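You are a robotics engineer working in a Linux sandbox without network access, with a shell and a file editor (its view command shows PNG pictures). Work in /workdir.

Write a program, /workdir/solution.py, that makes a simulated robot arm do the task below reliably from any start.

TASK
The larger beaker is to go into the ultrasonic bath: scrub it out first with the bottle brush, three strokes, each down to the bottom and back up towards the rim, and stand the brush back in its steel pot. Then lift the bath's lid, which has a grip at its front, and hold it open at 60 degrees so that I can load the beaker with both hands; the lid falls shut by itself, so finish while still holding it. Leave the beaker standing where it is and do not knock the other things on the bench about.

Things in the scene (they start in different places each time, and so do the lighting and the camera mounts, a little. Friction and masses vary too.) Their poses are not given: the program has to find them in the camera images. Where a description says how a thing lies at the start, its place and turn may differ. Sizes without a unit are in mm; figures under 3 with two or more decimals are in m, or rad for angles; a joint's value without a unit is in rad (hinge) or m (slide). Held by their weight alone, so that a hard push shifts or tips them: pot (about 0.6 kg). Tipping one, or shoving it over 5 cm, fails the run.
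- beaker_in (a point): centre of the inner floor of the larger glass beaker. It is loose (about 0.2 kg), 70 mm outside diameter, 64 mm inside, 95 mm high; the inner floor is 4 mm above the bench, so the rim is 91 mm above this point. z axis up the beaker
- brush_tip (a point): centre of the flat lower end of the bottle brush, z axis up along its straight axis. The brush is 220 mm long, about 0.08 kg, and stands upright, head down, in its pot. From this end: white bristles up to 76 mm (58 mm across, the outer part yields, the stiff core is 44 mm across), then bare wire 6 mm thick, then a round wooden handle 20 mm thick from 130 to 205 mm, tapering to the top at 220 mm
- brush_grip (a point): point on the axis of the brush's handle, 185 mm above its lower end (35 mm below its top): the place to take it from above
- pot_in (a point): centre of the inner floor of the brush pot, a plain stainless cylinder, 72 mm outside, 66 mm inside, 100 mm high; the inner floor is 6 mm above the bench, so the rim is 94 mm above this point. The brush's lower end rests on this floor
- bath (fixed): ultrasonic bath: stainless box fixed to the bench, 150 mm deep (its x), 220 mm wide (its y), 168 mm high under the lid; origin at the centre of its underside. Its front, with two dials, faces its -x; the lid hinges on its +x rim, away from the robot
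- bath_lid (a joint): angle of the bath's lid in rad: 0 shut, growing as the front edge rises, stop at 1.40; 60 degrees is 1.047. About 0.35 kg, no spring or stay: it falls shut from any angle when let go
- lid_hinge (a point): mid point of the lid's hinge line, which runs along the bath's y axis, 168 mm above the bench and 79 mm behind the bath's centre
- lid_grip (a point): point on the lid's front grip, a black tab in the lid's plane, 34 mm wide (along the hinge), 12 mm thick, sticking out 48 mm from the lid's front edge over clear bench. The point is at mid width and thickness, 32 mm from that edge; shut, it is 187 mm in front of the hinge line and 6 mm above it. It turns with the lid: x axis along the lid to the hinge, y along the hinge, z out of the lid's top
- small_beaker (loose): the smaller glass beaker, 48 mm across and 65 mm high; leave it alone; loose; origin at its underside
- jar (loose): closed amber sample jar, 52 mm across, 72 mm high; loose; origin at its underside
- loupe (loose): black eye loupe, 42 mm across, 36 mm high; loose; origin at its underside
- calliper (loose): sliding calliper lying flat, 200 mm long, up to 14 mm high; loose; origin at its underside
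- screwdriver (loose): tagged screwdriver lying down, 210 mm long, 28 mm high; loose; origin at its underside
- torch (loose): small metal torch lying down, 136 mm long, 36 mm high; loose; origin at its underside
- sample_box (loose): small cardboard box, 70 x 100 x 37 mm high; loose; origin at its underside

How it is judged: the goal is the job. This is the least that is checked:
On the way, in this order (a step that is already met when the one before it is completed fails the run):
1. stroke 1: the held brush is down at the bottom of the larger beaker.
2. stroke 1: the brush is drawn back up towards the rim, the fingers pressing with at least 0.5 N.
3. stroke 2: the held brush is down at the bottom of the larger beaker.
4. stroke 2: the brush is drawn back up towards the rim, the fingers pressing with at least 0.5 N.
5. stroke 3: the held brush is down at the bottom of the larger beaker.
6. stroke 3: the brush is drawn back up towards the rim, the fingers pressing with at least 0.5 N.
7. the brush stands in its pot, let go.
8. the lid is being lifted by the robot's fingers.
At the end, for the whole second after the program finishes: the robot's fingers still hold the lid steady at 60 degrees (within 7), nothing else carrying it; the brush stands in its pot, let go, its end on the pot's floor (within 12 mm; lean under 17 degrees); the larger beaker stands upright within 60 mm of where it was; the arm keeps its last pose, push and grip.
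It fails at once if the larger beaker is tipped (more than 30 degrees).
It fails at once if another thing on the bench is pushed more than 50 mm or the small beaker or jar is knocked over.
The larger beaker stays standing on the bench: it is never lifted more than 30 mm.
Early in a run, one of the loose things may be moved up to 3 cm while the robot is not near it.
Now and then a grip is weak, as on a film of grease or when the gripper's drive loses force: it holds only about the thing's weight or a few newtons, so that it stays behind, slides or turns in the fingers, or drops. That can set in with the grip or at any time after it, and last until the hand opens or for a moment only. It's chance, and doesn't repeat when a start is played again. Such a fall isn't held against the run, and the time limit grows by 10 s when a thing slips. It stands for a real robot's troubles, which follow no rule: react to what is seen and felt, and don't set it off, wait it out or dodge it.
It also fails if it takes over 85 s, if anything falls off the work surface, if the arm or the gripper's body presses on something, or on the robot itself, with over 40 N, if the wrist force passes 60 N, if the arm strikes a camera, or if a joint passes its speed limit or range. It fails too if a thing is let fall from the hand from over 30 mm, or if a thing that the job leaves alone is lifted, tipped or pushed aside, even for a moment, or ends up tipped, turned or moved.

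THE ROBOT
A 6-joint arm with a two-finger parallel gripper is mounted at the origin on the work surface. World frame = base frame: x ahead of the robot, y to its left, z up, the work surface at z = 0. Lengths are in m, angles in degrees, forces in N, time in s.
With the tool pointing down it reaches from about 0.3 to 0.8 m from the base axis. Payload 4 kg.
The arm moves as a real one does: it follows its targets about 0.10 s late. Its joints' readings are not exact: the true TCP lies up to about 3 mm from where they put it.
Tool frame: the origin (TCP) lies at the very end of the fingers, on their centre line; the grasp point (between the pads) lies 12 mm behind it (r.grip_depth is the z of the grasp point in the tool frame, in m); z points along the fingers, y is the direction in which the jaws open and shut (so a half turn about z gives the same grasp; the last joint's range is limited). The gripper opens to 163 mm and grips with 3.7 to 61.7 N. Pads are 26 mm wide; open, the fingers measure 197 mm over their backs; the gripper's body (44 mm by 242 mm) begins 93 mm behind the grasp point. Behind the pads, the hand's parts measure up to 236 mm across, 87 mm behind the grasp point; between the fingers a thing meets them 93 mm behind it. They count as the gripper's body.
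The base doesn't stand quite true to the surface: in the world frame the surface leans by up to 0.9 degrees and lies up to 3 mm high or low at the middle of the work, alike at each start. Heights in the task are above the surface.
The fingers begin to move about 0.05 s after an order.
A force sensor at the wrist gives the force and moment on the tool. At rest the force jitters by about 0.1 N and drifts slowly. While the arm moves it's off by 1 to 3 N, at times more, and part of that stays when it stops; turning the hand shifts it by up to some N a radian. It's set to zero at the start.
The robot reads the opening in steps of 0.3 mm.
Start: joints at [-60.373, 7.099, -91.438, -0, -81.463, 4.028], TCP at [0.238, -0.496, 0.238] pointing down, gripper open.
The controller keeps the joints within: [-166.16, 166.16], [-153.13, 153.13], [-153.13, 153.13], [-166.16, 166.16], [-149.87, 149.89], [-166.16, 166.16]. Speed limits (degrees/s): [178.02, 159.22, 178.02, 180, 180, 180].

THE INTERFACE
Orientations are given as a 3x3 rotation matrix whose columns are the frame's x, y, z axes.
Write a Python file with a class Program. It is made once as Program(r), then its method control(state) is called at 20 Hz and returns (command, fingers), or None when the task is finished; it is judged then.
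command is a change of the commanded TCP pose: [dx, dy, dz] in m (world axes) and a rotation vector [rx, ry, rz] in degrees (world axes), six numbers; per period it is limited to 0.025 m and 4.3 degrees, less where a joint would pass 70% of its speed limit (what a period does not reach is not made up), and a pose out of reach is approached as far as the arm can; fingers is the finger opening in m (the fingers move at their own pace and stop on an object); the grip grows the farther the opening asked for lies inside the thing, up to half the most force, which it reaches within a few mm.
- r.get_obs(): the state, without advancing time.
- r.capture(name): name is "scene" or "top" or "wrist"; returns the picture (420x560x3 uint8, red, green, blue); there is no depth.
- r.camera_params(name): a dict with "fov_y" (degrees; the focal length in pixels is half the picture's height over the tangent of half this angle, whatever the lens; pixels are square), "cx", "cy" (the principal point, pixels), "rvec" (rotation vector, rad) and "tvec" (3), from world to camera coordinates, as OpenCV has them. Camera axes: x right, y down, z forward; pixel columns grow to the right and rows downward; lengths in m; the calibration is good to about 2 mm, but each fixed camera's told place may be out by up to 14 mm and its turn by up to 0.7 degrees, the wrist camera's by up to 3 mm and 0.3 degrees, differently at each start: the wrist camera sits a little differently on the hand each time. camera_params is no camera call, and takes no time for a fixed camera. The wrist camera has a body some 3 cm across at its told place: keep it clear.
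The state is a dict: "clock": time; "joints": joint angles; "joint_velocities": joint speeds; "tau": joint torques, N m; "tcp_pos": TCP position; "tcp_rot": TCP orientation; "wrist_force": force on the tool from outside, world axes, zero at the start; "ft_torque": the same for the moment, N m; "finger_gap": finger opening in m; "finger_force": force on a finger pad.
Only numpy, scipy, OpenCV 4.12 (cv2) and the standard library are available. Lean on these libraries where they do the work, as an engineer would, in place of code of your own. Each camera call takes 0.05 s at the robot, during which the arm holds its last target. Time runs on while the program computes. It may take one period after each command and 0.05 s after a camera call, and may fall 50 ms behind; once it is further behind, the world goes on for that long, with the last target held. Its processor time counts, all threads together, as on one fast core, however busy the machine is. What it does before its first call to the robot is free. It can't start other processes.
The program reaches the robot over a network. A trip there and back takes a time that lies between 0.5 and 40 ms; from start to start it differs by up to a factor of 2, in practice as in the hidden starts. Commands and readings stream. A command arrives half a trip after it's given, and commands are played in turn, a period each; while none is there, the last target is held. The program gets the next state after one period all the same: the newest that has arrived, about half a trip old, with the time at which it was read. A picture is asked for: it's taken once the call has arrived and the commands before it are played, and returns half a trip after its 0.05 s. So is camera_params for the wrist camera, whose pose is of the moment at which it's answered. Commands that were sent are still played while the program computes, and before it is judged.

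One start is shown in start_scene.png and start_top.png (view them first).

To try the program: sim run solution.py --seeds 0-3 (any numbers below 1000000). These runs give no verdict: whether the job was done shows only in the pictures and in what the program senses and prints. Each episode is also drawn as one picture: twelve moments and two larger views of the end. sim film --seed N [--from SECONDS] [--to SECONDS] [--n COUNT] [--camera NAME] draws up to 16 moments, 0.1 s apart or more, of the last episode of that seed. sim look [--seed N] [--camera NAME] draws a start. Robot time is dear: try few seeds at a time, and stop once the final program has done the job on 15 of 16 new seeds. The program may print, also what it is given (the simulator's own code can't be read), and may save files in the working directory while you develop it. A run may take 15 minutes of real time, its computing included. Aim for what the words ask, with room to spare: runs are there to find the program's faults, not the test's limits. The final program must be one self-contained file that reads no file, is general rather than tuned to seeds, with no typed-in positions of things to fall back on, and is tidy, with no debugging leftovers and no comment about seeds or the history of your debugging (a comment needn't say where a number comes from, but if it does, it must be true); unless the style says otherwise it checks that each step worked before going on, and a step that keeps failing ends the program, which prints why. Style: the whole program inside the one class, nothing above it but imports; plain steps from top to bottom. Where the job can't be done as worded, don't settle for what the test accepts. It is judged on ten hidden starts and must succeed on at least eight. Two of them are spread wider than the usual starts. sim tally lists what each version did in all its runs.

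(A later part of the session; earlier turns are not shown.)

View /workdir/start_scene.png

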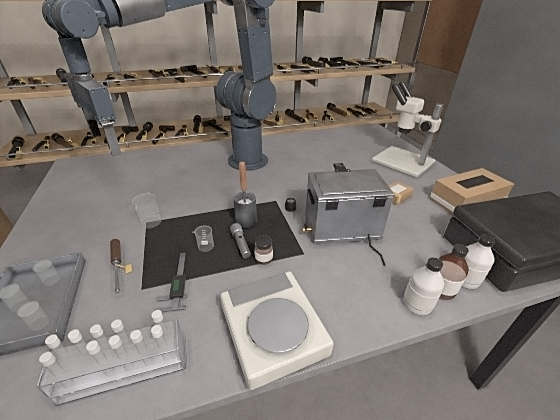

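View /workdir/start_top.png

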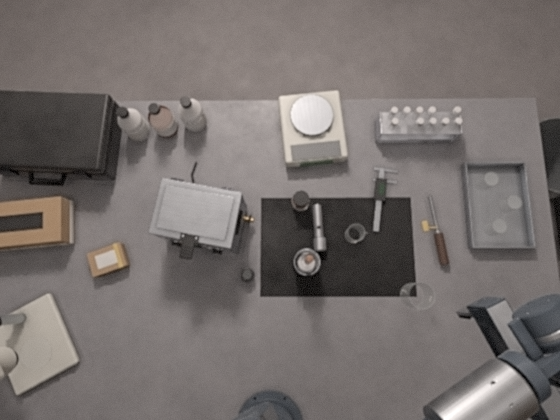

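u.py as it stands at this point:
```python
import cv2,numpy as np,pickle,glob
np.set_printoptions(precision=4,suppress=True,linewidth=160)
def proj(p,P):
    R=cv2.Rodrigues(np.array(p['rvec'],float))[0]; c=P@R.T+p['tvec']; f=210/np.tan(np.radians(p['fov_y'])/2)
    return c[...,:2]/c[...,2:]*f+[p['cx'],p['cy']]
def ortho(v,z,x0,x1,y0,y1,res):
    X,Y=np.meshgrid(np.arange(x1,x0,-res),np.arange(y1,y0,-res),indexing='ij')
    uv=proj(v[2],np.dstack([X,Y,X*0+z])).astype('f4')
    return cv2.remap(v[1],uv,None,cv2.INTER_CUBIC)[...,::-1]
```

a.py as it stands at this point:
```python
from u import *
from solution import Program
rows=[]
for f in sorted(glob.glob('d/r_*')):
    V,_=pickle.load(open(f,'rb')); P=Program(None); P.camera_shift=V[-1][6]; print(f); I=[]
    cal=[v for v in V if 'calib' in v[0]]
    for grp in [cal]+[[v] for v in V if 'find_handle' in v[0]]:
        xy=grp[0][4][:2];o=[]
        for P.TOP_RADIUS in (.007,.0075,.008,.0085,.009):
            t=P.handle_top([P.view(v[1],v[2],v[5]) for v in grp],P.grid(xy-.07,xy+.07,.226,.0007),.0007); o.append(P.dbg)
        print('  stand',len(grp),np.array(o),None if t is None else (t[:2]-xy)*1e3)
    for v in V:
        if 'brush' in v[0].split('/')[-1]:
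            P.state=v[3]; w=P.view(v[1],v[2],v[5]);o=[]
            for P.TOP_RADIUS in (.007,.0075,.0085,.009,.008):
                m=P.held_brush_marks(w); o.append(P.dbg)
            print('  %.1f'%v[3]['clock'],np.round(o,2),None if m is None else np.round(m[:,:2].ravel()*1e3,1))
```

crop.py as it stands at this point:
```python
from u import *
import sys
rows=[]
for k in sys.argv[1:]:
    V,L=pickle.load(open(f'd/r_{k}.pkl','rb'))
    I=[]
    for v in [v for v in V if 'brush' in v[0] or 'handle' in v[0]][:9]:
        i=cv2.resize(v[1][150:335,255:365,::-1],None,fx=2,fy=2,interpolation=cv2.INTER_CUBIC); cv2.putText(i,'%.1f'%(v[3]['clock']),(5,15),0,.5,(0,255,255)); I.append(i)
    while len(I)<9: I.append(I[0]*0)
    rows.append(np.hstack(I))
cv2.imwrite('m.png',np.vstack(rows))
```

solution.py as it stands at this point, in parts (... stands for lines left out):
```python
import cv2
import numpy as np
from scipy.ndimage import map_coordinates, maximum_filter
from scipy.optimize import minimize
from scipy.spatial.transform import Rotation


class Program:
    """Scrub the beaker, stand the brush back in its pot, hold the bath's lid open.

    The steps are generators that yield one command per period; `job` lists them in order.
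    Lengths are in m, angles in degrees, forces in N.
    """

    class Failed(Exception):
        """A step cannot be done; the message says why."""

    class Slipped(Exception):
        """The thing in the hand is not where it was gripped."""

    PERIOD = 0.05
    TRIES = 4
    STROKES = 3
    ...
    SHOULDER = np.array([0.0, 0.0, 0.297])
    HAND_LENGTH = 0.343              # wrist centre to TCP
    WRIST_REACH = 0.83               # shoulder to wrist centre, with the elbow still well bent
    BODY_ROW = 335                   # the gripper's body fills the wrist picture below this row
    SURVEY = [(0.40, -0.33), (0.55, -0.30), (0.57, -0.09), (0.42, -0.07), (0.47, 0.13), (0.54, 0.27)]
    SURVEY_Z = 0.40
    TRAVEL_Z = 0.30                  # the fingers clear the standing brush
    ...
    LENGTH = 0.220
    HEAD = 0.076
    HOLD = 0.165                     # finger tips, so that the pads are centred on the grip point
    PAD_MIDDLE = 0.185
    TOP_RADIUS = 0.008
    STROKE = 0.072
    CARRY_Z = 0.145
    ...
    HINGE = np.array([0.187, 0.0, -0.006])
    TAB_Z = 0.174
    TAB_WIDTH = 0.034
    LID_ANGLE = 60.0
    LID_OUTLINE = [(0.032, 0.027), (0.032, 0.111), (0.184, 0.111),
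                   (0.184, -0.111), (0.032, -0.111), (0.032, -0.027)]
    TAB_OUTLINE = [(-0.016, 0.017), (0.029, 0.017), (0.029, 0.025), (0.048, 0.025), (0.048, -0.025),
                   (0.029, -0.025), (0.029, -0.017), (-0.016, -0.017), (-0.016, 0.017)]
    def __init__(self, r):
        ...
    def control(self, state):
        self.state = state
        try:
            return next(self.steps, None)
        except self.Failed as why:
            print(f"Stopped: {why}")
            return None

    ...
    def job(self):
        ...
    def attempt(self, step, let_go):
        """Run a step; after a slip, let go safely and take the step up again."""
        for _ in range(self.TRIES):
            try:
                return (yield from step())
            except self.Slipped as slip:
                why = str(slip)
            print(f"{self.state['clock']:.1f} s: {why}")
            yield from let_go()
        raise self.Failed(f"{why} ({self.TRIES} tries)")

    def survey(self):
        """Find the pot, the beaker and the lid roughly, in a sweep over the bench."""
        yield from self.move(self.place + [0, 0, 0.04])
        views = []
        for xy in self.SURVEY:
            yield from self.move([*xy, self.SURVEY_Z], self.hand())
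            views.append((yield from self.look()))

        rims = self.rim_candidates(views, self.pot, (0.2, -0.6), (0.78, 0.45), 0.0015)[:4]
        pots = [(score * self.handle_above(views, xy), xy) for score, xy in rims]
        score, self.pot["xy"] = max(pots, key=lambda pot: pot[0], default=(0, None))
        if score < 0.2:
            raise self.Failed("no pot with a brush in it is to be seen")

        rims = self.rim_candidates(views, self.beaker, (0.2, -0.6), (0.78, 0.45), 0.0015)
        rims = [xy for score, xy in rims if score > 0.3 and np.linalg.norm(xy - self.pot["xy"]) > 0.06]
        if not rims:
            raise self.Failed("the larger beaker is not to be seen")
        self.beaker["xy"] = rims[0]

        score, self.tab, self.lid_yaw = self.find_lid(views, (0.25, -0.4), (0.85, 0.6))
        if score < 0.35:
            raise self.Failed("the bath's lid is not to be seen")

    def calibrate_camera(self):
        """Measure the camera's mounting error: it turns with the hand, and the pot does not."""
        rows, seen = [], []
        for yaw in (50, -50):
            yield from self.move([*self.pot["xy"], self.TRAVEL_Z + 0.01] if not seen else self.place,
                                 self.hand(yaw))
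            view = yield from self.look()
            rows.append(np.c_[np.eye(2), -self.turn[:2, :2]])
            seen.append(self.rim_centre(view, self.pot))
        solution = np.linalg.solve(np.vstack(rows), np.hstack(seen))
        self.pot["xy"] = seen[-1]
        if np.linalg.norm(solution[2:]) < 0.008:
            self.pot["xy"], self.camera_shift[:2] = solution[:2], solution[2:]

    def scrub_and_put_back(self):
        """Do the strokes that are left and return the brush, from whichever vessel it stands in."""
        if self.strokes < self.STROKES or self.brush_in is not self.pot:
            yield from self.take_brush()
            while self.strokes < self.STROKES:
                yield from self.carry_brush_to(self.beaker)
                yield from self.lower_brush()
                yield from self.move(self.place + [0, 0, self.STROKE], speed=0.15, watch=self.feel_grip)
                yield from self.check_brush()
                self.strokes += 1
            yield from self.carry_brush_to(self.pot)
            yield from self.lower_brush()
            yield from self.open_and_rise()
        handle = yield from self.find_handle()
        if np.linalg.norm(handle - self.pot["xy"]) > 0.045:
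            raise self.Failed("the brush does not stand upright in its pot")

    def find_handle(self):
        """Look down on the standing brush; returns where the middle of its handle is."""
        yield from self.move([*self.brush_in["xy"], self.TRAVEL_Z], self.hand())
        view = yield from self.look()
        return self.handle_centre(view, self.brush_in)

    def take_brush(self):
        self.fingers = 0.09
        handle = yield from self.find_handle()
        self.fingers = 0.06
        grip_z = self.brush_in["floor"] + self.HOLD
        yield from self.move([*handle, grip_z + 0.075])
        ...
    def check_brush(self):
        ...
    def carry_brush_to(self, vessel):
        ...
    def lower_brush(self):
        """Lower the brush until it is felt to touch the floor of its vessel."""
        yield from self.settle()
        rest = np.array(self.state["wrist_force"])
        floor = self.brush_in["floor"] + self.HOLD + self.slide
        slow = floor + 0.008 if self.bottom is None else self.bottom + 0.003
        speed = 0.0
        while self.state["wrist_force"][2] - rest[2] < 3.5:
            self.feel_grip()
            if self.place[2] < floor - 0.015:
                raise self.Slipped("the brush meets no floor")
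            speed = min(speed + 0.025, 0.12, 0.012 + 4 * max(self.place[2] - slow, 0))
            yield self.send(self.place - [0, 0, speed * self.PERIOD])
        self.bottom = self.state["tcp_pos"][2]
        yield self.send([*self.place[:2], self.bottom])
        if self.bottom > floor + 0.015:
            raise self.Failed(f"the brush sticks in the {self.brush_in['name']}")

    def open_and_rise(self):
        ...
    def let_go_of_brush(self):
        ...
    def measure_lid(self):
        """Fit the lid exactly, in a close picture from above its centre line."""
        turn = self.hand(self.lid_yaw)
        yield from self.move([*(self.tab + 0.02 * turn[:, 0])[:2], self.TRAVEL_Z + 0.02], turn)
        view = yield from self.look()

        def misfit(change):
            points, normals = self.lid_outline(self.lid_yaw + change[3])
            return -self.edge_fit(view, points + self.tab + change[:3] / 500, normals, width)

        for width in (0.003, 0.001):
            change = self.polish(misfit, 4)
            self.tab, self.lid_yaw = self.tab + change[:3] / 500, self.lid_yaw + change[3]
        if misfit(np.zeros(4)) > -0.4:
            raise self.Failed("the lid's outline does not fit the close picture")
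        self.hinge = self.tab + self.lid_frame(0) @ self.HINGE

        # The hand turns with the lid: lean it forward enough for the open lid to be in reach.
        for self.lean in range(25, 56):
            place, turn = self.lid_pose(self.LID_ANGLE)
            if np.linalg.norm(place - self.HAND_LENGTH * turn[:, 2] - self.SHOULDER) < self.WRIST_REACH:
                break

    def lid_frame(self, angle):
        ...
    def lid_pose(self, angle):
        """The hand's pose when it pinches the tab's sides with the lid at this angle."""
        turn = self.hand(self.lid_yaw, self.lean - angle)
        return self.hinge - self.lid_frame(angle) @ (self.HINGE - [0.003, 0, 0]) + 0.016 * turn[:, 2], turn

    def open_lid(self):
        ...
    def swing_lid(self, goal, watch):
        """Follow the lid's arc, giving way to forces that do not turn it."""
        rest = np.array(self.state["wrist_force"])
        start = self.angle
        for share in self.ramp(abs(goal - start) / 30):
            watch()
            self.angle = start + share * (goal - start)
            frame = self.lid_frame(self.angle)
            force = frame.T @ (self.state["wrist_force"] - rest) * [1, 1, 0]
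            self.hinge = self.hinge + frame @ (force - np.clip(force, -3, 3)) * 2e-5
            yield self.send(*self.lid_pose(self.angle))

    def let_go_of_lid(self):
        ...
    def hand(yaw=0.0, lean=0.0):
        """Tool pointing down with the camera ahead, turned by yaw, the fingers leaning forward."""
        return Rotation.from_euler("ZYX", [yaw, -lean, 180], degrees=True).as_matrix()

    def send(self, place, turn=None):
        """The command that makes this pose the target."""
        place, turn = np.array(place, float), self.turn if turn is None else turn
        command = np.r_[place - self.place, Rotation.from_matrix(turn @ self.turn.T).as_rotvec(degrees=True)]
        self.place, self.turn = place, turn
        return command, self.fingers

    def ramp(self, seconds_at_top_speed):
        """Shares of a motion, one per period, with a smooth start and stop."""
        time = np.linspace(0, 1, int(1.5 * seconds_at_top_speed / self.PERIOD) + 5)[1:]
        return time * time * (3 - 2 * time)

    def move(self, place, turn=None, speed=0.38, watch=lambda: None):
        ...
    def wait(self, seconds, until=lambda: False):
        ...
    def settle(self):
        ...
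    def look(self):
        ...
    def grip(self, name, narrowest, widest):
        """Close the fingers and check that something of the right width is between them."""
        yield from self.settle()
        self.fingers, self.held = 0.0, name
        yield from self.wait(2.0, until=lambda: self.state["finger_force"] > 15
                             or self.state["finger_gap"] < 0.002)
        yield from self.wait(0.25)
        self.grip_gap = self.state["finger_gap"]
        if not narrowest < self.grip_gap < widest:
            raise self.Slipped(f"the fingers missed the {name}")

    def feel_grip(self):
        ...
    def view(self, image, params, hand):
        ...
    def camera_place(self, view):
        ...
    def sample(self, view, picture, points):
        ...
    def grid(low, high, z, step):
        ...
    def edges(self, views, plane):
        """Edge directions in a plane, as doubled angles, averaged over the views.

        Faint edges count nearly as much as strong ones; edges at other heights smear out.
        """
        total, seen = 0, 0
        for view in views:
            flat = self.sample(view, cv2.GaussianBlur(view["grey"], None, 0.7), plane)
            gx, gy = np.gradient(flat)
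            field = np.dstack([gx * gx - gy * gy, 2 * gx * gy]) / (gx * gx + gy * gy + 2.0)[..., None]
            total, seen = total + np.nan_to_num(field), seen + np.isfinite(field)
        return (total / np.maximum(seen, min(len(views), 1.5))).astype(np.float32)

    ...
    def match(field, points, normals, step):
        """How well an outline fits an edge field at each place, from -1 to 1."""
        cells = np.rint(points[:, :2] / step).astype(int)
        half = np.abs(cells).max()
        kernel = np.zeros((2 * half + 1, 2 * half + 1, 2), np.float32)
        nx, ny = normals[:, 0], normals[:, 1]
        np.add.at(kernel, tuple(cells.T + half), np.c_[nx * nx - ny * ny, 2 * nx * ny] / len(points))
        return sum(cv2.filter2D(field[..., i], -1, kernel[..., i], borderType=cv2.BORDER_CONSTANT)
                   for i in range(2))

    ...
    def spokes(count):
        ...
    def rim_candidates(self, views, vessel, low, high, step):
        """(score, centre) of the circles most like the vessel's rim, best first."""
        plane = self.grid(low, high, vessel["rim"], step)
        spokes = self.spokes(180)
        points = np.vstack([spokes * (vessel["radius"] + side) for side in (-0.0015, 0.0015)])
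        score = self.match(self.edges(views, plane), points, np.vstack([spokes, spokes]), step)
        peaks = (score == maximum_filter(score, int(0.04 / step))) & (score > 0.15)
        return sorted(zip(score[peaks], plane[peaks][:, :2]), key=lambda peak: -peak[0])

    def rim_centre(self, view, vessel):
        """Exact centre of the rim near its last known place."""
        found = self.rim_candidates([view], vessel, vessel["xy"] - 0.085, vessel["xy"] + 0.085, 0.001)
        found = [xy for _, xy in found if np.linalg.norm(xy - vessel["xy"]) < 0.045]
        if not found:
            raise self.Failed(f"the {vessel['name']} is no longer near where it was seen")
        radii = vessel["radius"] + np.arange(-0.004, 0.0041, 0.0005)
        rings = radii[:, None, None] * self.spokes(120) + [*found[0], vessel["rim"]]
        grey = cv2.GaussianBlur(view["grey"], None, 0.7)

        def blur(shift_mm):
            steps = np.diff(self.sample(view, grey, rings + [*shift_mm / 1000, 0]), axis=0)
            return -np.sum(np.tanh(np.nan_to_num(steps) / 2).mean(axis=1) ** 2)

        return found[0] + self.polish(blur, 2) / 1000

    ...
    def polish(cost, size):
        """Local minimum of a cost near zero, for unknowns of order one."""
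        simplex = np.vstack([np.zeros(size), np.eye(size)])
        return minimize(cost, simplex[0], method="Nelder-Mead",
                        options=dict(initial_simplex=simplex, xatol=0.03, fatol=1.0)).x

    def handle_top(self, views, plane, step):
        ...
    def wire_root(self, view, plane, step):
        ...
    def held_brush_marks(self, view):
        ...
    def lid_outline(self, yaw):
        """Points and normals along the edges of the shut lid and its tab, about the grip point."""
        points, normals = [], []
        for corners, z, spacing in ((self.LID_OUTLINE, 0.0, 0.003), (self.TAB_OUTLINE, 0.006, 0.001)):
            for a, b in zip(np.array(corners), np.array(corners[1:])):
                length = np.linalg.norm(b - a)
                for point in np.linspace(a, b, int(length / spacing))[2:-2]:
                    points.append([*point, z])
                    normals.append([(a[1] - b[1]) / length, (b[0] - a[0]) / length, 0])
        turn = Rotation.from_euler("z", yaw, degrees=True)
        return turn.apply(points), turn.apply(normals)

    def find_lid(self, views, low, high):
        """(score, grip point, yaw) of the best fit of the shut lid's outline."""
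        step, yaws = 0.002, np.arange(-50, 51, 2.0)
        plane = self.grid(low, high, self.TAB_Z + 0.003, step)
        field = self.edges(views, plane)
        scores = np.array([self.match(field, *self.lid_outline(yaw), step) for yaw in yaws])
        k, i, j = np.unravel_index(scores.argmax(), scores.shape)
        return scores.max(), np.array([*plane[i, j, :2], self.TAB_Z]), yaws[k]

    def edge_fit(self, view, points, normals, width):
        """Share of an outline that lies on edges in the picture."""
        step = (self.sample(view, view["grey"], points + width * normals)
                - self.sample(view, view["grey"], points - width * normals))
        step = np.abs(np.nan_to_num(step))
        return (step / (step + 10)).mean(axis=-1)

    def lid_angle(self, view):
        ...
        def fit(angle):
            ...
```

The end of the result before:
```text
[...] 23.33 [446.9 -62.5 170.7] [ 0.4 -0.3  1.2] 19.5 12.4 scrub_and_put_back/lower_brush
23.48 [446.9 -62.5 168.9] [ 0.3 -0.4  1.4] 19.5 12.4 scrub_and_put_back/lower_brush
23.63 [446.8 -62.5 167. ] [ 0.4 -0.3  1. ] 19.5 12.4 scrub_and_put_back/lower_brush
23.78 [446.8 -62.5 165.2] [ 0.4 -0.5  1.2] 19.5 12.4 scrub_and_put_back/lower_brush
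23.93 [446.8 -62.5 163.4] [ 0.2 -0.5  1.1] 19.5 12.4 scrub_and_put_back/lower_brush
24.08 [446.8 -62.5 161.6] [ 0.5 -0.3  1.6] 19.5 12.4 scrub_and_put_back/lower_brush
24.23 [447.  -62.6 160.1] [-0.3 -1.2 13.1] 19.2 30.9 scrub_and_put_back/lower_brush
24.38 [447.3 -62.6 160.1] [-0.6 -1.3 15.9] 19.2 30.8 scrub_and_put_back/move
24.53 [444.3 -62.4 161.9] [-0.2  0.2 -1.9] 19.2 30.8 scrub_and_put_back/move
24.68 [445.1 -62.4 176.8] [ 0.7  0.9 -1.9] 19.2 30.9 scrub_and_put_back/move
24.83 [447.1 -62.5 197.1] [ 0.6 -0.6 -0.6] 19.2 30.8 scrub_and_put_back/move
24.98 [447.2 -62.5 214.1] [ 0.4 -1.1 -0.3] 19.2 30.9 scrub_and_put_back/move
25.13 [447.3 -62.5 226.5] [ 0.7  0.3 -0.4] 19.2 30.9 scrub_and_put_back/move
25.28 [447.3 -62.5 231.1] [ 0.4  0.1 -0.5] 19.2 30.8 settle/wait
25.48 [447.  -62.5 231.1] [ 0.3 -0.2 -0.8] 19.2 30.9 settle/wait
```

```bash
cd /workdir; cat > solution.py <<'E'
import cv2
import numpy as np
from scipy.ndimage import map_coordinates, maximum_filter
from scipy.optimize import least_squares, minimize
from scipy.spatial.transform import Rotation


class Program:
    """Scrub the beaker, stand the brush back in its pot, hold the bath's lid open.

    The steps are generators that yield one command per period; `job` lists them in order.
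    Everything is found with the wrist camera. Lengths are in m, angles in degrees, forces in N.
    """

    class Failed(Exception):
        """A step cannot be done; the message says why."""

    class Slipped(Exception):
        """A grip has gone wrong and must be taken again."""

    PERIOD = 0.05
    TRIES = 4
    STROKES = 3

    # Robot
    SHOULDER = np.array([0.0, 0.0, 0.297])
    HAND_LENGTH = 0.343              # wrist centre to TCP
    WRIST_REACH = 0.83               # shoulder to wrist centre, with the elbow still well bent
    FIRM = 22.0                      # a sound grip presses with about 31 N
    BODY_ROW = 338                   # the gripper's body fills the wrist picture below this row
    BEHIND = np.array([-0.08, 0.0])  # from here the camera sees into a vessel, past the held brush
    SURVEY = [(0.40, -0.33), (0.55, -0.30), (0.57, -0.07), (0.54, 0.25), (0.46, 0.15), (0.42, -0.06)]
    SURVEY_Z = 0.40
    TRAVEL_Z = 0.30                  # the fingers clear the standing brush

    # Brush, measured from its lower end
    LENGTH = 0.220
    HEAD = 0.076
    GRIP_POINT = 0.185
    HOLD = 0.165                     # finger tips, when the pads are centred on the grip point
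    TOP_RADIUS = 0.0073
    STROKE = 0.072

    # Lid, in a frame at its grip point with x towards the hinge
    HINGE = np.array([0.187, 0.0, -0.006])
    TAB_Z = 0.174
    TAB_WIDTH = 0.034
    LID_ANGLE = 60.0
    LID_OUTLINE = [(0.032, 0.027), (0.032, 0.111), (0.184, 0.111),
                   (0.184, -0.111), (0.032, -0.111), (0.032, -0.027)]
    TAB_OUTLINE = [(-0.016, 0.017), (0.029, 0.017), (0.029, 0.025), (0.048, 0.025), (0.048, -0.025),
                   (0.029, -0.025), (0.029, -0.017), (-0.016, -0.017), (-0.016, 0.017)]

    def __init__(self, r):
        self.r = r
        self.camera_shift = np.zeros(3)
        self.pot = dict(name="pot", radius=0.0345, rim=0.100, floor=0.006)
        self.beaker = dict(name="beaker", radius=0.0335, rim=0.095, floor=0.004)
        self.brush_in = self.pot
        self.held = None
        self.strokes = 0
        self.steps = self.job()

    def control(self, state):
        self.state = state
        try:
            return next(self.steps, None)
        except self.Failed as why:
            print(f"Stopped: {why}")
            return None

    # ---------------------------------------------------------------- the job

    def job(self):
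        self.place, self.turn = np.array(self.state["tcp_pos"]), np.array(self.state["tcp_rot"])
        self.fingers = self.state["finger_gap"]
        rims = yield from self.survey()
        yield from self.identify_vessels(rims)
        yield from self.calibrate_camera()
        yield from self.find_brush()
        yield from self.attempt(self.scrub_and_put_back, self.put_brush_down)
        yield from self.measure_lid()
        yield from self.attempt(self.open_lid, self.put_lid_down)

    def attempt(self, step, put_down):
        """Run a step; after a slip, put the thing down and take the step up again."""
        for _ in range(self.TRIES):
            try:
                return (yield from step())
            except self.Slipped as slip:
                why = str(slip)
            print(f"{self.state['clock']:.1f} s: {why}")
            yield from put_down()
        raise self.Failed(f"{why} ({self.TRIES} tries)")

    # ---------------------------------------------------------------- finding the things

    def survey(self):
        """Sweep over the bench; finds the lid roughly and returns the places most like a rim."""
        yield from self.move(self.place + [0, 0, 0.04])
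        views = []
        for xy in self.SURVEY:
            yield from self.move([*xy, self.SURVEY_Z], self.hand())
            views.append((yield from self.look()))
        score, self.tab, self.lid_yaw = self.find_lid(views, (0.25, -0.4), (0.85, 0.6))
        if score < 0.35:
            raise self.Failed("the bath's lid is not to be seen")
        return [xy for _, xy in self.rim_candidates(views, self.beaker, (0.22, -0.6), (0.78, 0.45), 0.0015)[:5]]

    def identify_vessels(self, rims):
        """Look into each rim: the pot has the brush in it, the larger beaker is empty."""
        for xy in rims:
            yield from self.move([*xy + self.BEHIND, self.TRAVEL_Z])
            view = yield from self.look()
            has_brush = self.standing_top([view], xy, self.pot["floor"], 0.035) is not None
            vessel = self.pot if has_brush else self.beaker
            centre = self.rim_centre(view, vessel, xy)
            if centre is not None:
                vessel.setdefault("xy", centre)
            if "xy" in self.pot and "xy" in self.beaker:
                return
        raise self.Failed("the larger beaker is not to be seen" if "xy" in self.pot
                          else "no pot with a brush in it is to be seen")

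    def calibrate_camera(self):
        """Measure the camera's mounting error: it turns with the hand, and the pot does not."""
        rows, seen = [], []
        for yaw in (40, -40):
            yield from self.move([*self.pot["xy"], self.TRAVEL_Z], self.hand(yaw))
            centre = self.rim_centre((yield from self.look()), self.pot, self.pot["xy"])
            if centre is None:
                raise self.Failed("the pot is no longer where it was seen")
            rows.append(np.c_[np.eye(2), -self.turn[:2, :2]])
            seen.append(centre)
        shift = np.linalg.solve(np.vstack(rows), np.hstack(seen))[2:]
        if np.linalg.norm(shift) < 0.008:
            self.camera_shift[:2] = shift

    def find_brush(self):
        """Find the brush in one of the vessels. Two views must agree, so it is standing still."""
        other = self.beaker if self.brush_in is self.pot else self.pot
        for vessel in (self.brush_in, self.brush_in, other, self.brush_in):
            views = []
            for side in (-0.05, 0.02):
                yield from self.move([*vessel["xy"] + [-0.03, side], self.TRAVEL_Z], self.hand())
                views.append((yield from self.look()))
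            self.update_vessel(views[-1], vessel)
            self.top = self.standing_top(views, vessel["xy"], vessel["floor"], 0.07)
            if self.top is not None:
                self.brush_in = vessel
                return
        raise self.Failed("the brush stands neither in the pot nor in the beaker")

    def update_vessel(self, view, vessel):
        centre = self.rim_centre(view, vessel, vessel["xy"])
        if centre is not None:
            vessel["xy"] = centre
        return centre is not None

    # ---------------------------------------------------------------- the brush

    def scrub_and_put_back(self):
        """Do the strokes that are left and return the brush, from whichever vessel it stands in."""
        if self.strokes < self.STROKES or self.brush_in is not self.pot:
            yield from self.take_brush()
            yield from self.draw_brush_up()
            while self.strokes < self.STROKES:
                yield from self.carry_brush_to(self.beaker)
                yield from self.lower_brush()
                yield from self.draw_brush_up()
            yield from self.carry_brush_to(self.pot)
            yield from self.put_brush_down()
        if self.brush_in is not self.pot or np.linalg.norm(self.top[:2] - self.pot["xy"]) > 0.025:
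            yield from self.take_brush()
            yield from self.carry_brush_to(self.pot)
            raise self.Slipped("the brush did not stand upright in its pot")

    def take_brush(self):
        """Grip the handle along its axis and stand the brush upright in the middle of its vessel."""
        vessel = self.brush_in
        axis = np.array([0.0, 0.0, 1.0])
        if np.linalg.norm(self.top[:2] - vessel["xy"]) > 0.016:  # too far out to be standing upright
            axis = self.top - [*vessel["xy"], vessel["floor"] + self.HEAD / 2]
            axis /= np.linalg.norm(axis)
        turn = Rotation.align_vectors(axis, [0, 0, 1])[0].as_matrix() @ self.hand()
        self.fingers = 0.06
        yield from self.move(self.top + 0.025 * axis, turn)
        yield from self.wait(1.0, until=lambda: self.state["finger_gap"] < 0.07)
        yield from self.move(self.top - (self.LENGTH - self.HOLD) * axis, speed=0.15)
        yield from self.grip("brush", 0.020)
        self.pivot = self.bottom = None
        self.measure_held_brush((yield from self.look()))
        yield from self.move(*self.brush_pose(vessel["xy"], vessel["floor"] + 0.006), 0.08, self.feel_firm)

    def brush_pose(self, xy, z):
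        """The hand's pose that holds the brush upright with its lower end at this place."""
        turn = self.hand(0, self.tilt)
        return np.array([*xy, z + self.GRIP_POINT + self.slide]) - turn @ self.pivot, turn

    def draw_brush_up(self):
        """Draw the brush up towards the rim and check that it came along; in the beaker, that ends a stroke."""
        vessel, tilt = self.brush_in, self.tilt
        yield from self.move(*self.brush_pose(vessel["xy"], vessel["floor"] + self.STROKE), 0.15, self.feel_firm)
        self.measure_held_brush((yield from self.look()))
        if vessel is self.beaker and self.slide < 0.015:
            self.strokes += 1
        if abs(self.slide) > 0.007 or abs(self.tilt - tilt) > 3:
            raise self.Slipped("the brush has shifted in the fingers")

    def carry_brush_to(self, vessel):
        if self.brush_in is vessel:
            return
        stops = [self.brush_in["xy"], vessel["xy"] + self.BEHIND, vessel["xy"]]
        z = self.carrying_height(stops)
        yield from self.move(*self.brush_pose(stops[0], z), 0.2, self.feel_firm)
        yield from self.move(*self.brush_pose(stops[1], z), watch=self.feel_held)
        view = yield from self.look()
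        self.measure_held_brush(view)
        if not self.update_vessel(view, vessel):
            raise self.Failed(f"the {vessel['name']} is no longer near where it was seen")
        self.brush_in, self.bottom = vessel, None
        yield from self.move(*self.brush_pose(vessel["xy"], z), 0.25, self.feel_held)

    def carrying_height(self, stops):
        """Height for the brush's lower end: above the rims, and above the bath if the way comes near it."""
        way = np.linspace(stops[:-1], stops[1:], 30).reshape(-1, 2)
        x, y = ((way - self.tab[:2]) @ self.lid_frame(0)[:2, :2]).T
        return 0.205 if np.any((x > -0.06) & (x < 0.25) & (np.abs(y) < 0.17)) else 0.14

    def lower_brush(self):
        """Lower the brush until it is felt to touch the floor of its vessel."""
        yield from self.settle()
        rest = self.state["wrist_force"][2]
        floor = self.brush_pose(self.brush_in["xy"], self.brush_in["floor"])[0][2]
        slow = floor + (0.007 if self.bottom is None else self.bottom + 0.004)
        speed = 0.0
        while self.state["wrist_force"][2] - rest < 4.0:
            self.feel_held()
            if self.place[2] < floor - 0.010:
                raise self.Slipped("the brush gives way in the fingers")
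            speed = min(speed + 0.025, 0.12, 0.012 + 4 * max(self.place[2] - slow, 0))
            yield self.send(self.place - [0, 0, speed * self.PERIOD])
        self.bottom = self.state["tcp_pos"][2] - floor
        yield self.send([*self.place[:2], floor + self.bottom])
        if self.bottom > 0.012:
            stuck = self.bottom + self.slide
            self.measure_held_brush((yield from self.look()))
            if stuck - self.slide > 0.015:
                raise self.Failed(f"the brush does not go down into the {self.brush_in['name']}")
            raise self.Slipped("the brush has slid down in the fingers")

    def put_brush_down(self):
        """Stand the brush on the floor of its vessel, let go, and see how it stands."""
        try:
            if self.held:
                self.measure_held_brush((yield from self.look()))
                self.bottom = None
                yield from self.lower_brush()
        except self.Slipped as slip:
            print(f"While putting it down: {slip}")
        yield from self.open_and_rise()
        yield from self.find_brush()

    # ---------------------------------------------------------------- the lid

    def measure_lid(self):
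        """Fit the lid exactly, in a close picture from above its centre line."""
        turn = self.hand(self.lid_yaw)
        yield from self.move([*(self.tab + 0.02 * turn[:, 0])[:2], self.TRAVEL_Z + 0.02], turn)
        view = yield from self.look()

        def misfit(change):
            points, normals = self.lid_outline(self.lid_yaw + change[3])
            return -self.edge_fit(view, points + self.tab + change[:3] / 500, normals, width)

        for width in (0.003, 0.001):
            change = self.polish(misfit, 4)
            self.tab, self.lid_yaw = self.tab + change[:3] / 500, self.lid_yaw + change[3]
        if misfit(np.zeros(4)) > -0.35:
            raise self.Failed("the lid's outline does not fit the close picture")

        # The hand turns with the lid: lean it forward enough for the open lid to be in reach.
        self.hinge = self.tab + self.lid_frame(0) @ self.HINGE
        for lean in range(25, 56):
            self.lean = lean
            place, turn = self.lid_pose(self.LID_ANGLE)
            if np.linalg.norm(place - self.HAND_LENGTH * turn[:, 2] - self.SHOULDER) < self.WRIST_REACH:
                break

    def lid_frame(self, angle):
        return Rotation.from_euler("ZY", [self.lid_yaw, angle], degrees=True).as_matrix()

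    def lid_pose(self, angle):
        """The hand's pose when it pinches the tab's sides with the lid at this angle."""
        turn = self.hand(self.lid_yaw, self.lean - angle)
        return self.hinge - self.lid_frame(angle) @ (self.HINGE - [0.003, 0, 0]) + 0.016 * turn[:, 2], turn

    def open_lid(self):
        """Pinch the tab, swing the lid up, and see that it has come along and stays there."""
        self.fingers, self.angle = 0.065, 0.0
        place, turn = self.lid_pose(0)
        above = place - 0.05 * turn[:, 2]
        yield from self.move([*above[:2], self.TRAVEL_Z - 0.03], turn)
        yield from self.move(above, speed=0.25)
        yield from self.move(place, speed=0.12)
        yield from self.grip("lid", self.TAB_WIDTH)
        shut = self.lid_angle((yield from self.look()), 4)
        yield from self.swing_lid(self.LID_ANGLE, self.feel_firm)
        yield from self.wait(0.5)
        seen = self.lid_angle((yield from self.look()), 12) - shut
        if abs(seen - self.LID_ANGLE) > 3:
            raise self.Slipped(f"the lid has shifted in the fingers, to {seen:.0f} degrees")
        yield from self.wait(0.1)
        self.feel_firm()
        print(f"Done: {self.strokes} strokes, the brush is in its pot, the lid is held at {seen:.0f} degrees")

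    def swing_lid(self, goal, watch):
        """Follow the lid's arc, giving way to forces that do not turn it."""
        rest = np.array(self.state["wrist_force"])
        start = self.angle
        for share in self.ramp(abs(goal - start) / 30):
            watch()
            self.angle = start + share * (goal - start)
            frame = self.lid_frame(self.angle)
            force = frame.T @ (self.state["wrist_force"] - rest) * [1, 1, 0]
            self.hinge = self.hinge + frame @ (force - np.clip(force, -3, 3)) * 2e-5
            yield self.send(*self.lid_pose(self.angle))

    def put_lid_down(self):
        """Lower the lid and let go. It may have sunk in the fingers, so look before the last degrees."""
        try:
            if self.held:
                yield from self.swing_lid(min(self.angle, 10), self.feel_held)
                left = self.lid_angle((yield from self.look()), 12) - 3
                yield from self.swing_lid(self.angle - np.clip(left, 0, self.angle), self.feel_held)
        except self.Slipped as slip:
            print(f"While putting it down: {slip}")
        yield from self.open_and_rise()

    # ---------------------------------------------------------------- moving and feeling

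    @staticmethod
    def hand(yaw=0.0, lean=0.0):
        """Tool pointing down with the camera ahead, turned by yaw, the fingers leaning forward."""
        return Rotation.from_euler("ZYX", [yaw, -lean, 180], degrees=True).as_matrix()

    def send(self, place, turn=None):
        """The command that makes this pose the target."""
        place, turn = np.array(place, float), self.turn if turn is None else turn
        command = np.r_[place - self.place, Rotation.from_matrix(turn @ self.turn.T).as_rotvec(degrees=True)]
        self.place, self.turn = place, turn
        return command, self.fingers

    def ramp(self, seconds_at_top_speed):
        """Shares of a motion, one per period, with a smooth start and stop."""
        time = np.linspace(0, 1, int(1.5 * seconds_at_top_speed / self.PERIOD) + 5)[1:]
        return time * time * (3 - 2 * time)

    def move(self, place, turn=None, speed=0.42, watch=lambda: None):
        start, start_turn = self.place, self.turn
        way = np.array(place) - start
        twist = Rotation.from_matrix((self.turn if turn is None else turn) @ start_turn.T)
        for share in self.ramp(max(np.linalg.norm(way) / speed, np.degrees(twist.magnitude()) / 84)):
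            watch()
            yield self.send(start + share * way, (twist ** share).as_matrix() @ start_turn)

    def wait(self, seconds, until=lambda: False):
        for _ in range(round(seconds / self.PERIOD)):
            if until():
                return
            yield self.send(self.place)

    def settle(self):
        """Let the arm come to rest; if the target was out of reach, go on from where it got to."""
        yield from self.wait(0.15)
        yield from self.wait(0.6, until=lambda: np.abs(self.state["joint_velocities"]).max() < 0.7)
        if np.linalg.norm(self.state["tcp_pos"] - self.place) > 0.01:
            self.place, self.turn = np.array(self.state["tcp_pos"]), np.array(self.state["tcp_rot"])

    def look(self):
        yield from self.settle()
        return self.view(self.r.capture("wrist"), self.r.camera_params("wrist"), self.turn)

    def grip(self, name, width):
        """Close the fingers and check that they press firmly on something of this width."""
        yield from self.settle()
        for _ in range(self.TRIES):
            self.fingers = 0.0
            yield from self.wait(1.0, until=lambda: self.state["finger_force"] > 2)
            yield from self.wait(0.3)
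            self.grip_gap = self.state["finger_gap"]
            if abs(self.grip_gap - width) > 0.005:
                raise self.Slipped(f"the fingers missed the {name}")
            if self.state["finger_force"] > self.FIRM:
                self.held = name
                return
            print(f"{self.state['clock']:.1f} s: the grip on the {name} is weak; gripping again")
            yield from self.open_fingers()
        raise self.Failed(f"the fingers get no firm grip on the {name}")

    def feel_held(self):
        if self.state["finger_gap"] < self.grip_gap - 0.004:
            name, self.held = self.held, None
            raise self.Slipped(f"the {name} slipped out of the fingers")

    def feel_firm(self):
        self.feel_held()
        if self.state["finger_force"] < self.FIRM:
            raise self.Slipped(f"the grip on the {self.held} has gone weak")

    def open_fingers(self):
        self.fingers, self.held = 0.06, None
        yield from self.wait(2.0, until=lambda: self.state["finger_gap"] > 0.055)

    def open_and_rise(self):
        yield from self.open_fingers()
        yield from self.move([*self.place[:2], max(self.place[2], self.TRAVEL_Z - 0.03)])
        self.fingers = 0.16

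    # ---------------------------------------------------------------- seeing

    def view(self, image, params, hand):
        """A picture, as brightness and as likeness to wood, with its camera and the turn of the hand."""
        turn = cv2.Rodrigues(np.asarray(params["rvec"], float))[0]
        colour = cv2.GaussianBlur(image.astype(np.float32), None, 0.7)
        red, green, blue = cv2.split(colour)
        return dict(grey=cv2.cvtColor(colour, cv2.COLOR_RGB2GRAY), red=red,
                    wood=np.clip(10 * (red - np.maximum(green, blue)) / (red + 20) - 0.4, 0, 1),
                    turn=turn, place=-turn.T @ params["tvec"], hand=hand,
                    focal=image.shape[0] / 2 / np.tan(np.radians(params["fov_y"]) / 2),
                    centre=np.array([params["cx"], params["cy"]]))

    def camera_place(self, view):
        return view["place"] + view["hand"] @ self.camera_shift

    def sample(self, view, layer, points):
        """Values of a picture's layer at world points; NaN where the camera does not see them."""
        local = (points - self.camera_place(view)) @ view["turn"].T
        pixels = local[..., :2] / local[..., 2:] * view["focal"] + view["centre"]
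        return map_coordinates(view[layer][:self.BODY_ROW], [pixels[..., 1], pixels[..., 0]],
                               order=1, cval=np.nan)

    @staticmethod
    def grid(low, high, z, step):
        """Points of a level plane, indexed [x, y]."""
        x, y = np.mgrid[low[0]:high[0]:step, low[1]:high[1]:step]
        return np.dstack([x, y, np.full_like(x, z)])

    @staticmethod
    def spokes(count):
        angle = np.linspace(0, 2 * np.pi, count, endpoint=False)
        return np.c_[np.cos(angle), np.sin(angle), np.zeros(count)]

    @staticmethod
    def polish(cost, size):
        """Local minimum of a cost near zero, for unknowns of order one."""
        simplex = np.vstack([np.zeros(size), np.eye(size)])
        return minimize(cost, simplex[0], method="Nelder-Mead",
                        options=dict(initial_simplex=simplex, xatol=0.03, fatol=1.0)).x

    def edges(self, views, layer, plane):
        """Edge directions in a plane, as doubled angles, averaged over the views.

        Faint edges count nearly as much as strong ones; edges at other heights smear out.
        """
        total, seen = 0, 0
        for view in views:
            gx, gy = np.gradient(self.sample(view, layer, plane))
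            field = np.dstack([gx * gx - gy * gy, 2 * gx * gy]) / (gx * gx + gy * gy + 2.0)[..., None]
            total, seen = total + np.nan_to_num(field), seen + np.isfinite(field)
        return (total / np.maximum(seen, min(len(views), 1.5))).astype(np.float32)

    @staticmethod
    def match(field, points, normals, step):
        """How well an outline fits an edge field at each place, from -1 to 1."""
        cells = np.rint(points[:, :2] / step).astype(int)
        half = np.abs(cells).max()
        kernel = np.zeros((2 * half + 1, 2 * half + 1, 2), np.float32)
        nx, ny = normals[:, 0], normals[:, 1]
        np.add.at(kernel, tuple(cells.T + half), np.c_[nx * nx - ny * ny, 2 * nx * ny] / len(points))
        return sum(cv2.filter2D(field[..., i], -1, kernel[..., i], borderType=cv2.BORDER_CONSTANT)
                   for i in range(2))

    def rim_candidates(self, views, vessel, low, high, step):
        """(score, centre) of the circles most like the vessel's rim, best first."""
        plane = self.grid(low, high, vessel["rim"], step)
        spokes = self.spokes(180)
        points = np.vstack([spokes * (vessel["radius"] + side) for side in (-0.0015, 0.0015)])
        score = self.match(self.edges(views, "grey", plane), points, np.vstack([spokes, spokes]), step)
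        peaks = (score == maximum_filter(score, int(0.1 / step))) & (score > 0.15)
        return sorted(zip(score[peaks], plane[peaks][:, :2]), key=lambda peak: -peak[0])

    def rim_centre(self, view, vessel, near):
        """Exact centre of the vessel's rim near a place, or None."""
        found = [xy for score, xy in self.rim_candidates([view], vessel, near - 0.085, near + 0.085, 0.001)
                 if score > 0.48 and np.linalg.norm(xy - near) < 0.045]
        if not found:
            return None
        radii = vessel["radius"] + np.arange(-0.004, 0.0041, 0.0005)
        rings = radii[:, None, None] * self.spokes(120) + [*found[0], vessel["rim"]]

        def blur(shift_mm):
            steps = np.diff(self.sample(view, "grey", rings + [*shift_mm / 1000, 0]), axis=0)
            return -np.sum(np.tanh(np.nan_to_num(steps) / 2).mean(axis=1) ** 2)

        return found[0] + self.polish(blur, 2) / 1000

    def handle_top(self, views, plane, step):
        """(score, centre) of what is most like the handle's round wooden top in a plane."""
        spokes = self.spokes(72)
        roundness = self.match(self.edges(views, "red", plane), spokes * self.TOP_RADIUS, spokes, step)
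        wood = np.min([np.nan_to_num(self.sample(view, "wood", plane)) for view in views], axis=0)
        disc = cv2.getStructuringElement(cv2.MORPH_ELLIPSE, (2 * round(self.TOP_RADIUS / step) + 1,) * 2)
        score = roundness * cv2.filter2D(wood, -1, disc / disc.sum())
        return score.max(), plane.reshape(-1, 3)[score.argmax()]

    def standing_top(self, views, xy, floor, reach):
        """Top of a brush that stands on a floor near xy, if all the views agree on it, or None."""
        step, z = 0.0007, floor + self.LENGTH
        _, top = self.handle_top(views, self.grid(xy - reach, xy + reach, z, step), step)
        for view in views:
            score, seen = self.handle_top([view], self.grid(top[:2] - 0.016, top[:2] + 0.016, z, step), step)
            if score < 0.3 or np.linalg.norm(seen - top) > 0.004:
                return None
        return top

    def wire_root(self, view, plane, step):
        """Where the dark wire ends, with white bristles ahead of it (along the plane's x) and to both sides."""
        grey = cv2.GaussianBlur(np.nan_to_num(self.sample(view, "grey", plane)), None, 0.0012 / step)
        n = round(0.0055 / step)
        around = np.min([grey[2 * n:, n:-n], grey[n:-n, 2 * n:], grey[n:-n, :-2 * n]], axis=0)
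        return plane[n:-n, n:-n].reshape(-1, 3)[(around - grey[n:-n, n:-n]).argmax()]

    def measure_held_brush(self, view):
        """Find how the brush sits between the pads, from the bearings of its top and of its wire's root.

        Just after gripping, this gives its tilt and the pivot, where it crosses the middle of the pads;
        later it gives its tilt about that pivot and how far it has slid out.
        """
        self.feel_held()
        place, turn, step = self.state["tcp_pos"], self.state["tcp_rot"], 0.0005

        def plane(depth, reach):
            return place + self.grid((-reach, -0.011), (reach, 0.011), depth, step) @ turn.T

        score, top = max((self.handle_top([view], plane(self.HOLD - self.LENGTH + slide, 0.024), step)
                          for slide in np.arange(-0.016, 0.05, 0.008)), key=lambda found: found[0])
        if score < 0.2:
            raise self.Failed("the brush's handle is not to be seen between the fingers")
        root = self.wire_root(view, plane(self.HOLD - self.HEAD, 0.03), step)
        camera = (self.camera_place(view) - place) @ turn
        rays = (np.array([top, root]) - place) @ turn - camera
        heights = np.array([self.LENGTH, self.HEAD]) - self.GRIP_POINT
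        depth = self.HOLD - self.GRIP_POINT

        def miss(offset, tilt, slide):
            x = offset + (heights - slide) * np.sin(tilt)
            z = depth - (heights - slide) * np.cos(tilt)
            return 1000 * (x - camera[0] - (z - camera[2]) * rays[:, 0] / rays[:, 2])

        if self.pivot is None:
            offset, tilt = least_squares(lambda u: miss(*u, 0), [0, 0]).x
            self.pivot, self.slide = np.array([offset, 0, depth]), 0.0
        else:
            tilt, self.slide = least_squares(lambda u: miss(self.pivot[0], *u), [0, 0]).x
        self.tilt = np.degrees(tilt)

    def lid_outline(self, yaw):
        """Points and normals along the edges of the shut lid and its tab, about the grip point."""
        points, normals = [], []
        for corners, z, spacing in ((self.LID_OUTLINE, 0.0, 0.003), (self.TAB_OUTLINE, 0.006, 0.001)):
            for a, b in zip(np.array(corners), np.array(corners[1:])):
                length = np.linalg.norm(b - a)
                for point in np.linspace(a, b, int(length / spacing))[2:-2]:
                    points.append([*point, z])
                    normals.append([(a[1] - b[1]) / length, (b[0] - a[0]) / length, 0])
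        turn = Rotation.from_euler("z", yaw, degrees=True)
        return turn.apply(points), turn.apply(normals)

    def find_lid(self, views, low, high):
        """(score, grip point, yaw) of the best fit of the shut lid's outline."""
        step, yaws = 0.002, np.arange(-50, 51, 2.0)
        plane = self.grid(low, high, self.TAB_Z + 0.003, step)
        field = self.edges(views, "grey", plane)
        scores = np.array([self.match(field, *self.lid_outline(yaw), step) for yaw in yaws])
        k, i, j = np.unravel_index(scores.argmax(), scores.shape)
        return scores.max(), np.array([*plane[i, j, :2], self.TAB_Z]), yaws[k]

    def edge_fit(self, view, points, normals, width):
        """Share of an outline that lies on edges in the picture."""
        step = self.sample(view, "grey", points + width * normals) - self.sample(view, "grey", points - width * normals)
        step = np.abs(np.nan_to_num(step))
        return (step / (step + 10)).mean(axis=-1)

    def lid_angle(self, view, sag):
        """The angle, at most sag below the hand's, at which the lid's outline best fits the picture."""
        points, normals = self.lid_outline(0)
        play = self.grid((-0.003, -0.003), (0.0031, 0.0031), 0.0, 0.0015).reshape(-1, 1, 3)

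        def fit(angle):
            frame = self.lid_frame(angle)
            return self.edge_fit(view, self.hinge + (points + play - self.HINGE) @ frame.T,
                                 normals @ frame.T, 0.0012).max()

        return max(self.angle + np.arange(-sag, 4.1, 0.5), key=fit)
E
cat > a.py <<'E'
from u import *
from solution import Program
for f in sorted(glob.glob('d/r_*')):
    V,_=pickle.load(open(f,'rb')); P=Program(None); P.camera_shift=V[-1][6]; print(f); P.grip_gap=0
    cal=[v for v in V if 'calib' in v[0]]
    for grp in [cal]+[[v] for v in V if 'find_handle' in v[0]]:
        xy=grp[0][4][:2]
        t=P.standing_top([P.view(v[1],v[2],v[5]) for v in grp],xy,.006,.07)
        print('  stand',len(grp),None if t is None else (t[:2]-xy)*1e3)
    for v in V:
        if 'brush' in v[0].split('/')[-1]:
            if v[0].endswith('take_brush'): P.pivot=None
            P.state=v[3]; P.measure_held_brush(P.view(v[1],v[2],v[5]))
            print('  %.1f piv %.1f tilt %.1f slide %.1f'%(v[3]['clock'],P.pivot[0]*1e3,P.tilt,P.slide*1e3))
E
python3 a.py
cat > b.py <<'E'
# joint fit of lid model dimensions from the close and the held views
from u import *
from solution import Program
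from scipy.optimize import minimize
K={'1.3909':([.4865,.1992,.1732],-10.87),'1.3925':([.4601,.1996,.1739],-9.27),'1.3953':([.4467,.1718,.1754],1.93),'1.3997':([.5069,.2235,.1704],-9.28)}
out=[]
for k,(tab,yaw) in K.items():
    V,_=pickle.load(open(f'd/r_{k}.pkl','rb')); P=Program(None); P.camera_shift=V[-1][6]; P.lid_yaw=yaw
    h=tab+P.lid_frame(0)@P.HINGE; pts,n=P.lid_outline(0); r=[]
    for v,a in ((V[-3],0),(V[-1],60)):
        W=h+(pts-P.HINGE)@P.lid_frame(a).T-v[5]@P.camera_shift
        im=cv2.resize(v[1][:300,:,::-1],None,fx=2,fy=2,interpolation=cv2.INTER_CUBIC)
        for q in proj(v[2],W)[::2]: cv2.circle(im,tuple(np.rint(q*2+.5).astype(int).tolist()),1,(0,0,255),-1)
        r.append(im[:,160:1060])
    out.append(np.hstack(r))
cv2.imwrite('m.png',np.vstack([out[0],out[3]]))
E
python3 b.py
```

View /workdir/m.png

```text
d/r_1.3764.pkl
  stand 2 [ 0.7 -4.9]
  stand 1 [ 0.  -0.7]
  stand 1 [ 16.8 -17.5]
  17.7 piv 8.9 tilt 1.0 slide 0.0
  18.5 piv 8.9 tilt 1.0 slide 0.0
  20.6 piv 8.9 tilt 0.7 slide -0.7
  25.1 piv 8.9 tilt 0.8 slide 0.3
  28.4 piv -3.1 tilt 1.0 slide 0.0
  29.5 piv -3.1 tilt 1.0 slide -0.0
  32.0 piv -3.1 tilt 1.0 slide -0.0
  34.7 piv -3.1 tilt 1.0 slide 0.0
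  37.4 piv -3.1 tilt 1.0 slide 0.0
  39.1 piv -3.1 tilt 1.3 slide 2.3
d/r_1.3909.pkl
  stand 2 [ 2.1 -4.9]
  stand 1 [ 0.  -0.7]
  stand 1 [4.9 0. ]
  18.0 piv 5.0 tilt 1.3 slide 0.0
  18.9 piv 5.0 tilt 1.4 slide 1.1
  21.9 piv 5.0 tilt 0.8 slide 0.5
  26.0 piv 5.0 tilt 0.8 slide 0.1
  28.7 piv 5.0 tilt 0.8 slide 0.5
  31.4 piv 5.0 tilt 0.8 slide 0.5
  34.1 piv 5.0 tilt 1.3 slide 0.0
d/r_1.3925.pkl
  stand 2 [4.9 0.7]
  stand 1 [0.7 0. ]
  stand 1 [4.9 1.4]
  17.5 piv 5.4 tilt 1.5 slide 0.0
  18.3 piv 5.4 tilt 1.4 slide -0.9
  20.7 piv 5.4 tilt 1.3 slide 0.7
  25.1 piv 5.4 tilt 1.5 slide 0.4
  27.8 piv 5.4 tilt 1.5 slide 0.4
  30.5 piv 5.4 tilt 1.5 slide 0.4
  32.1 piv 5.4 tilt 0.8 slide 0.4
d/r_1.3953.pkl
  stand 2 [ 2.8 -2.1]
  stand 1 [ 0.7 -0.7]
  stand 1 [9.1 1.4]
  17.6 piv 8.5 tilt 0.8 slide 0.0
  18.5 piv 8.5 tilt 0.8 slide 0.1
  20.7 piv 8.5 tilt 0.6 slide 0.4
  24.5 piv 8.5 tilt 0.8 slide 0.1
  27.2 piv 8.5 tilt 0.6 slide 0.4
  29.9 piv 8.5 tilt 0.6 slide 0.4
  31.7 piv 8.5 tilt 0.8 slide 0.1
d/r_1.3997.pkl
  stand 2 [ 1.4 -3.5]
  stand 1 [ 1.4 -1.4]
  stand 1 [ 7.7 -2.1]
  17.1 piv 9.6 tilt 0.6 slide 0.0
  18.0 piv 9.6 tilt 0.8 slide -0.3
  20.3 piv 9.6 tilt 3.4 slide 2.2
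  25.3 piv 9.6 tilt 1.7 slide -11.9
  28.0 piv 9.6 tilt 1.7 slide -11.9
  30.7 piv 9.6 tilt 1.7 slide -11.9
  32.3 piv 9.6 tilt 1.5 slide -10.6
```

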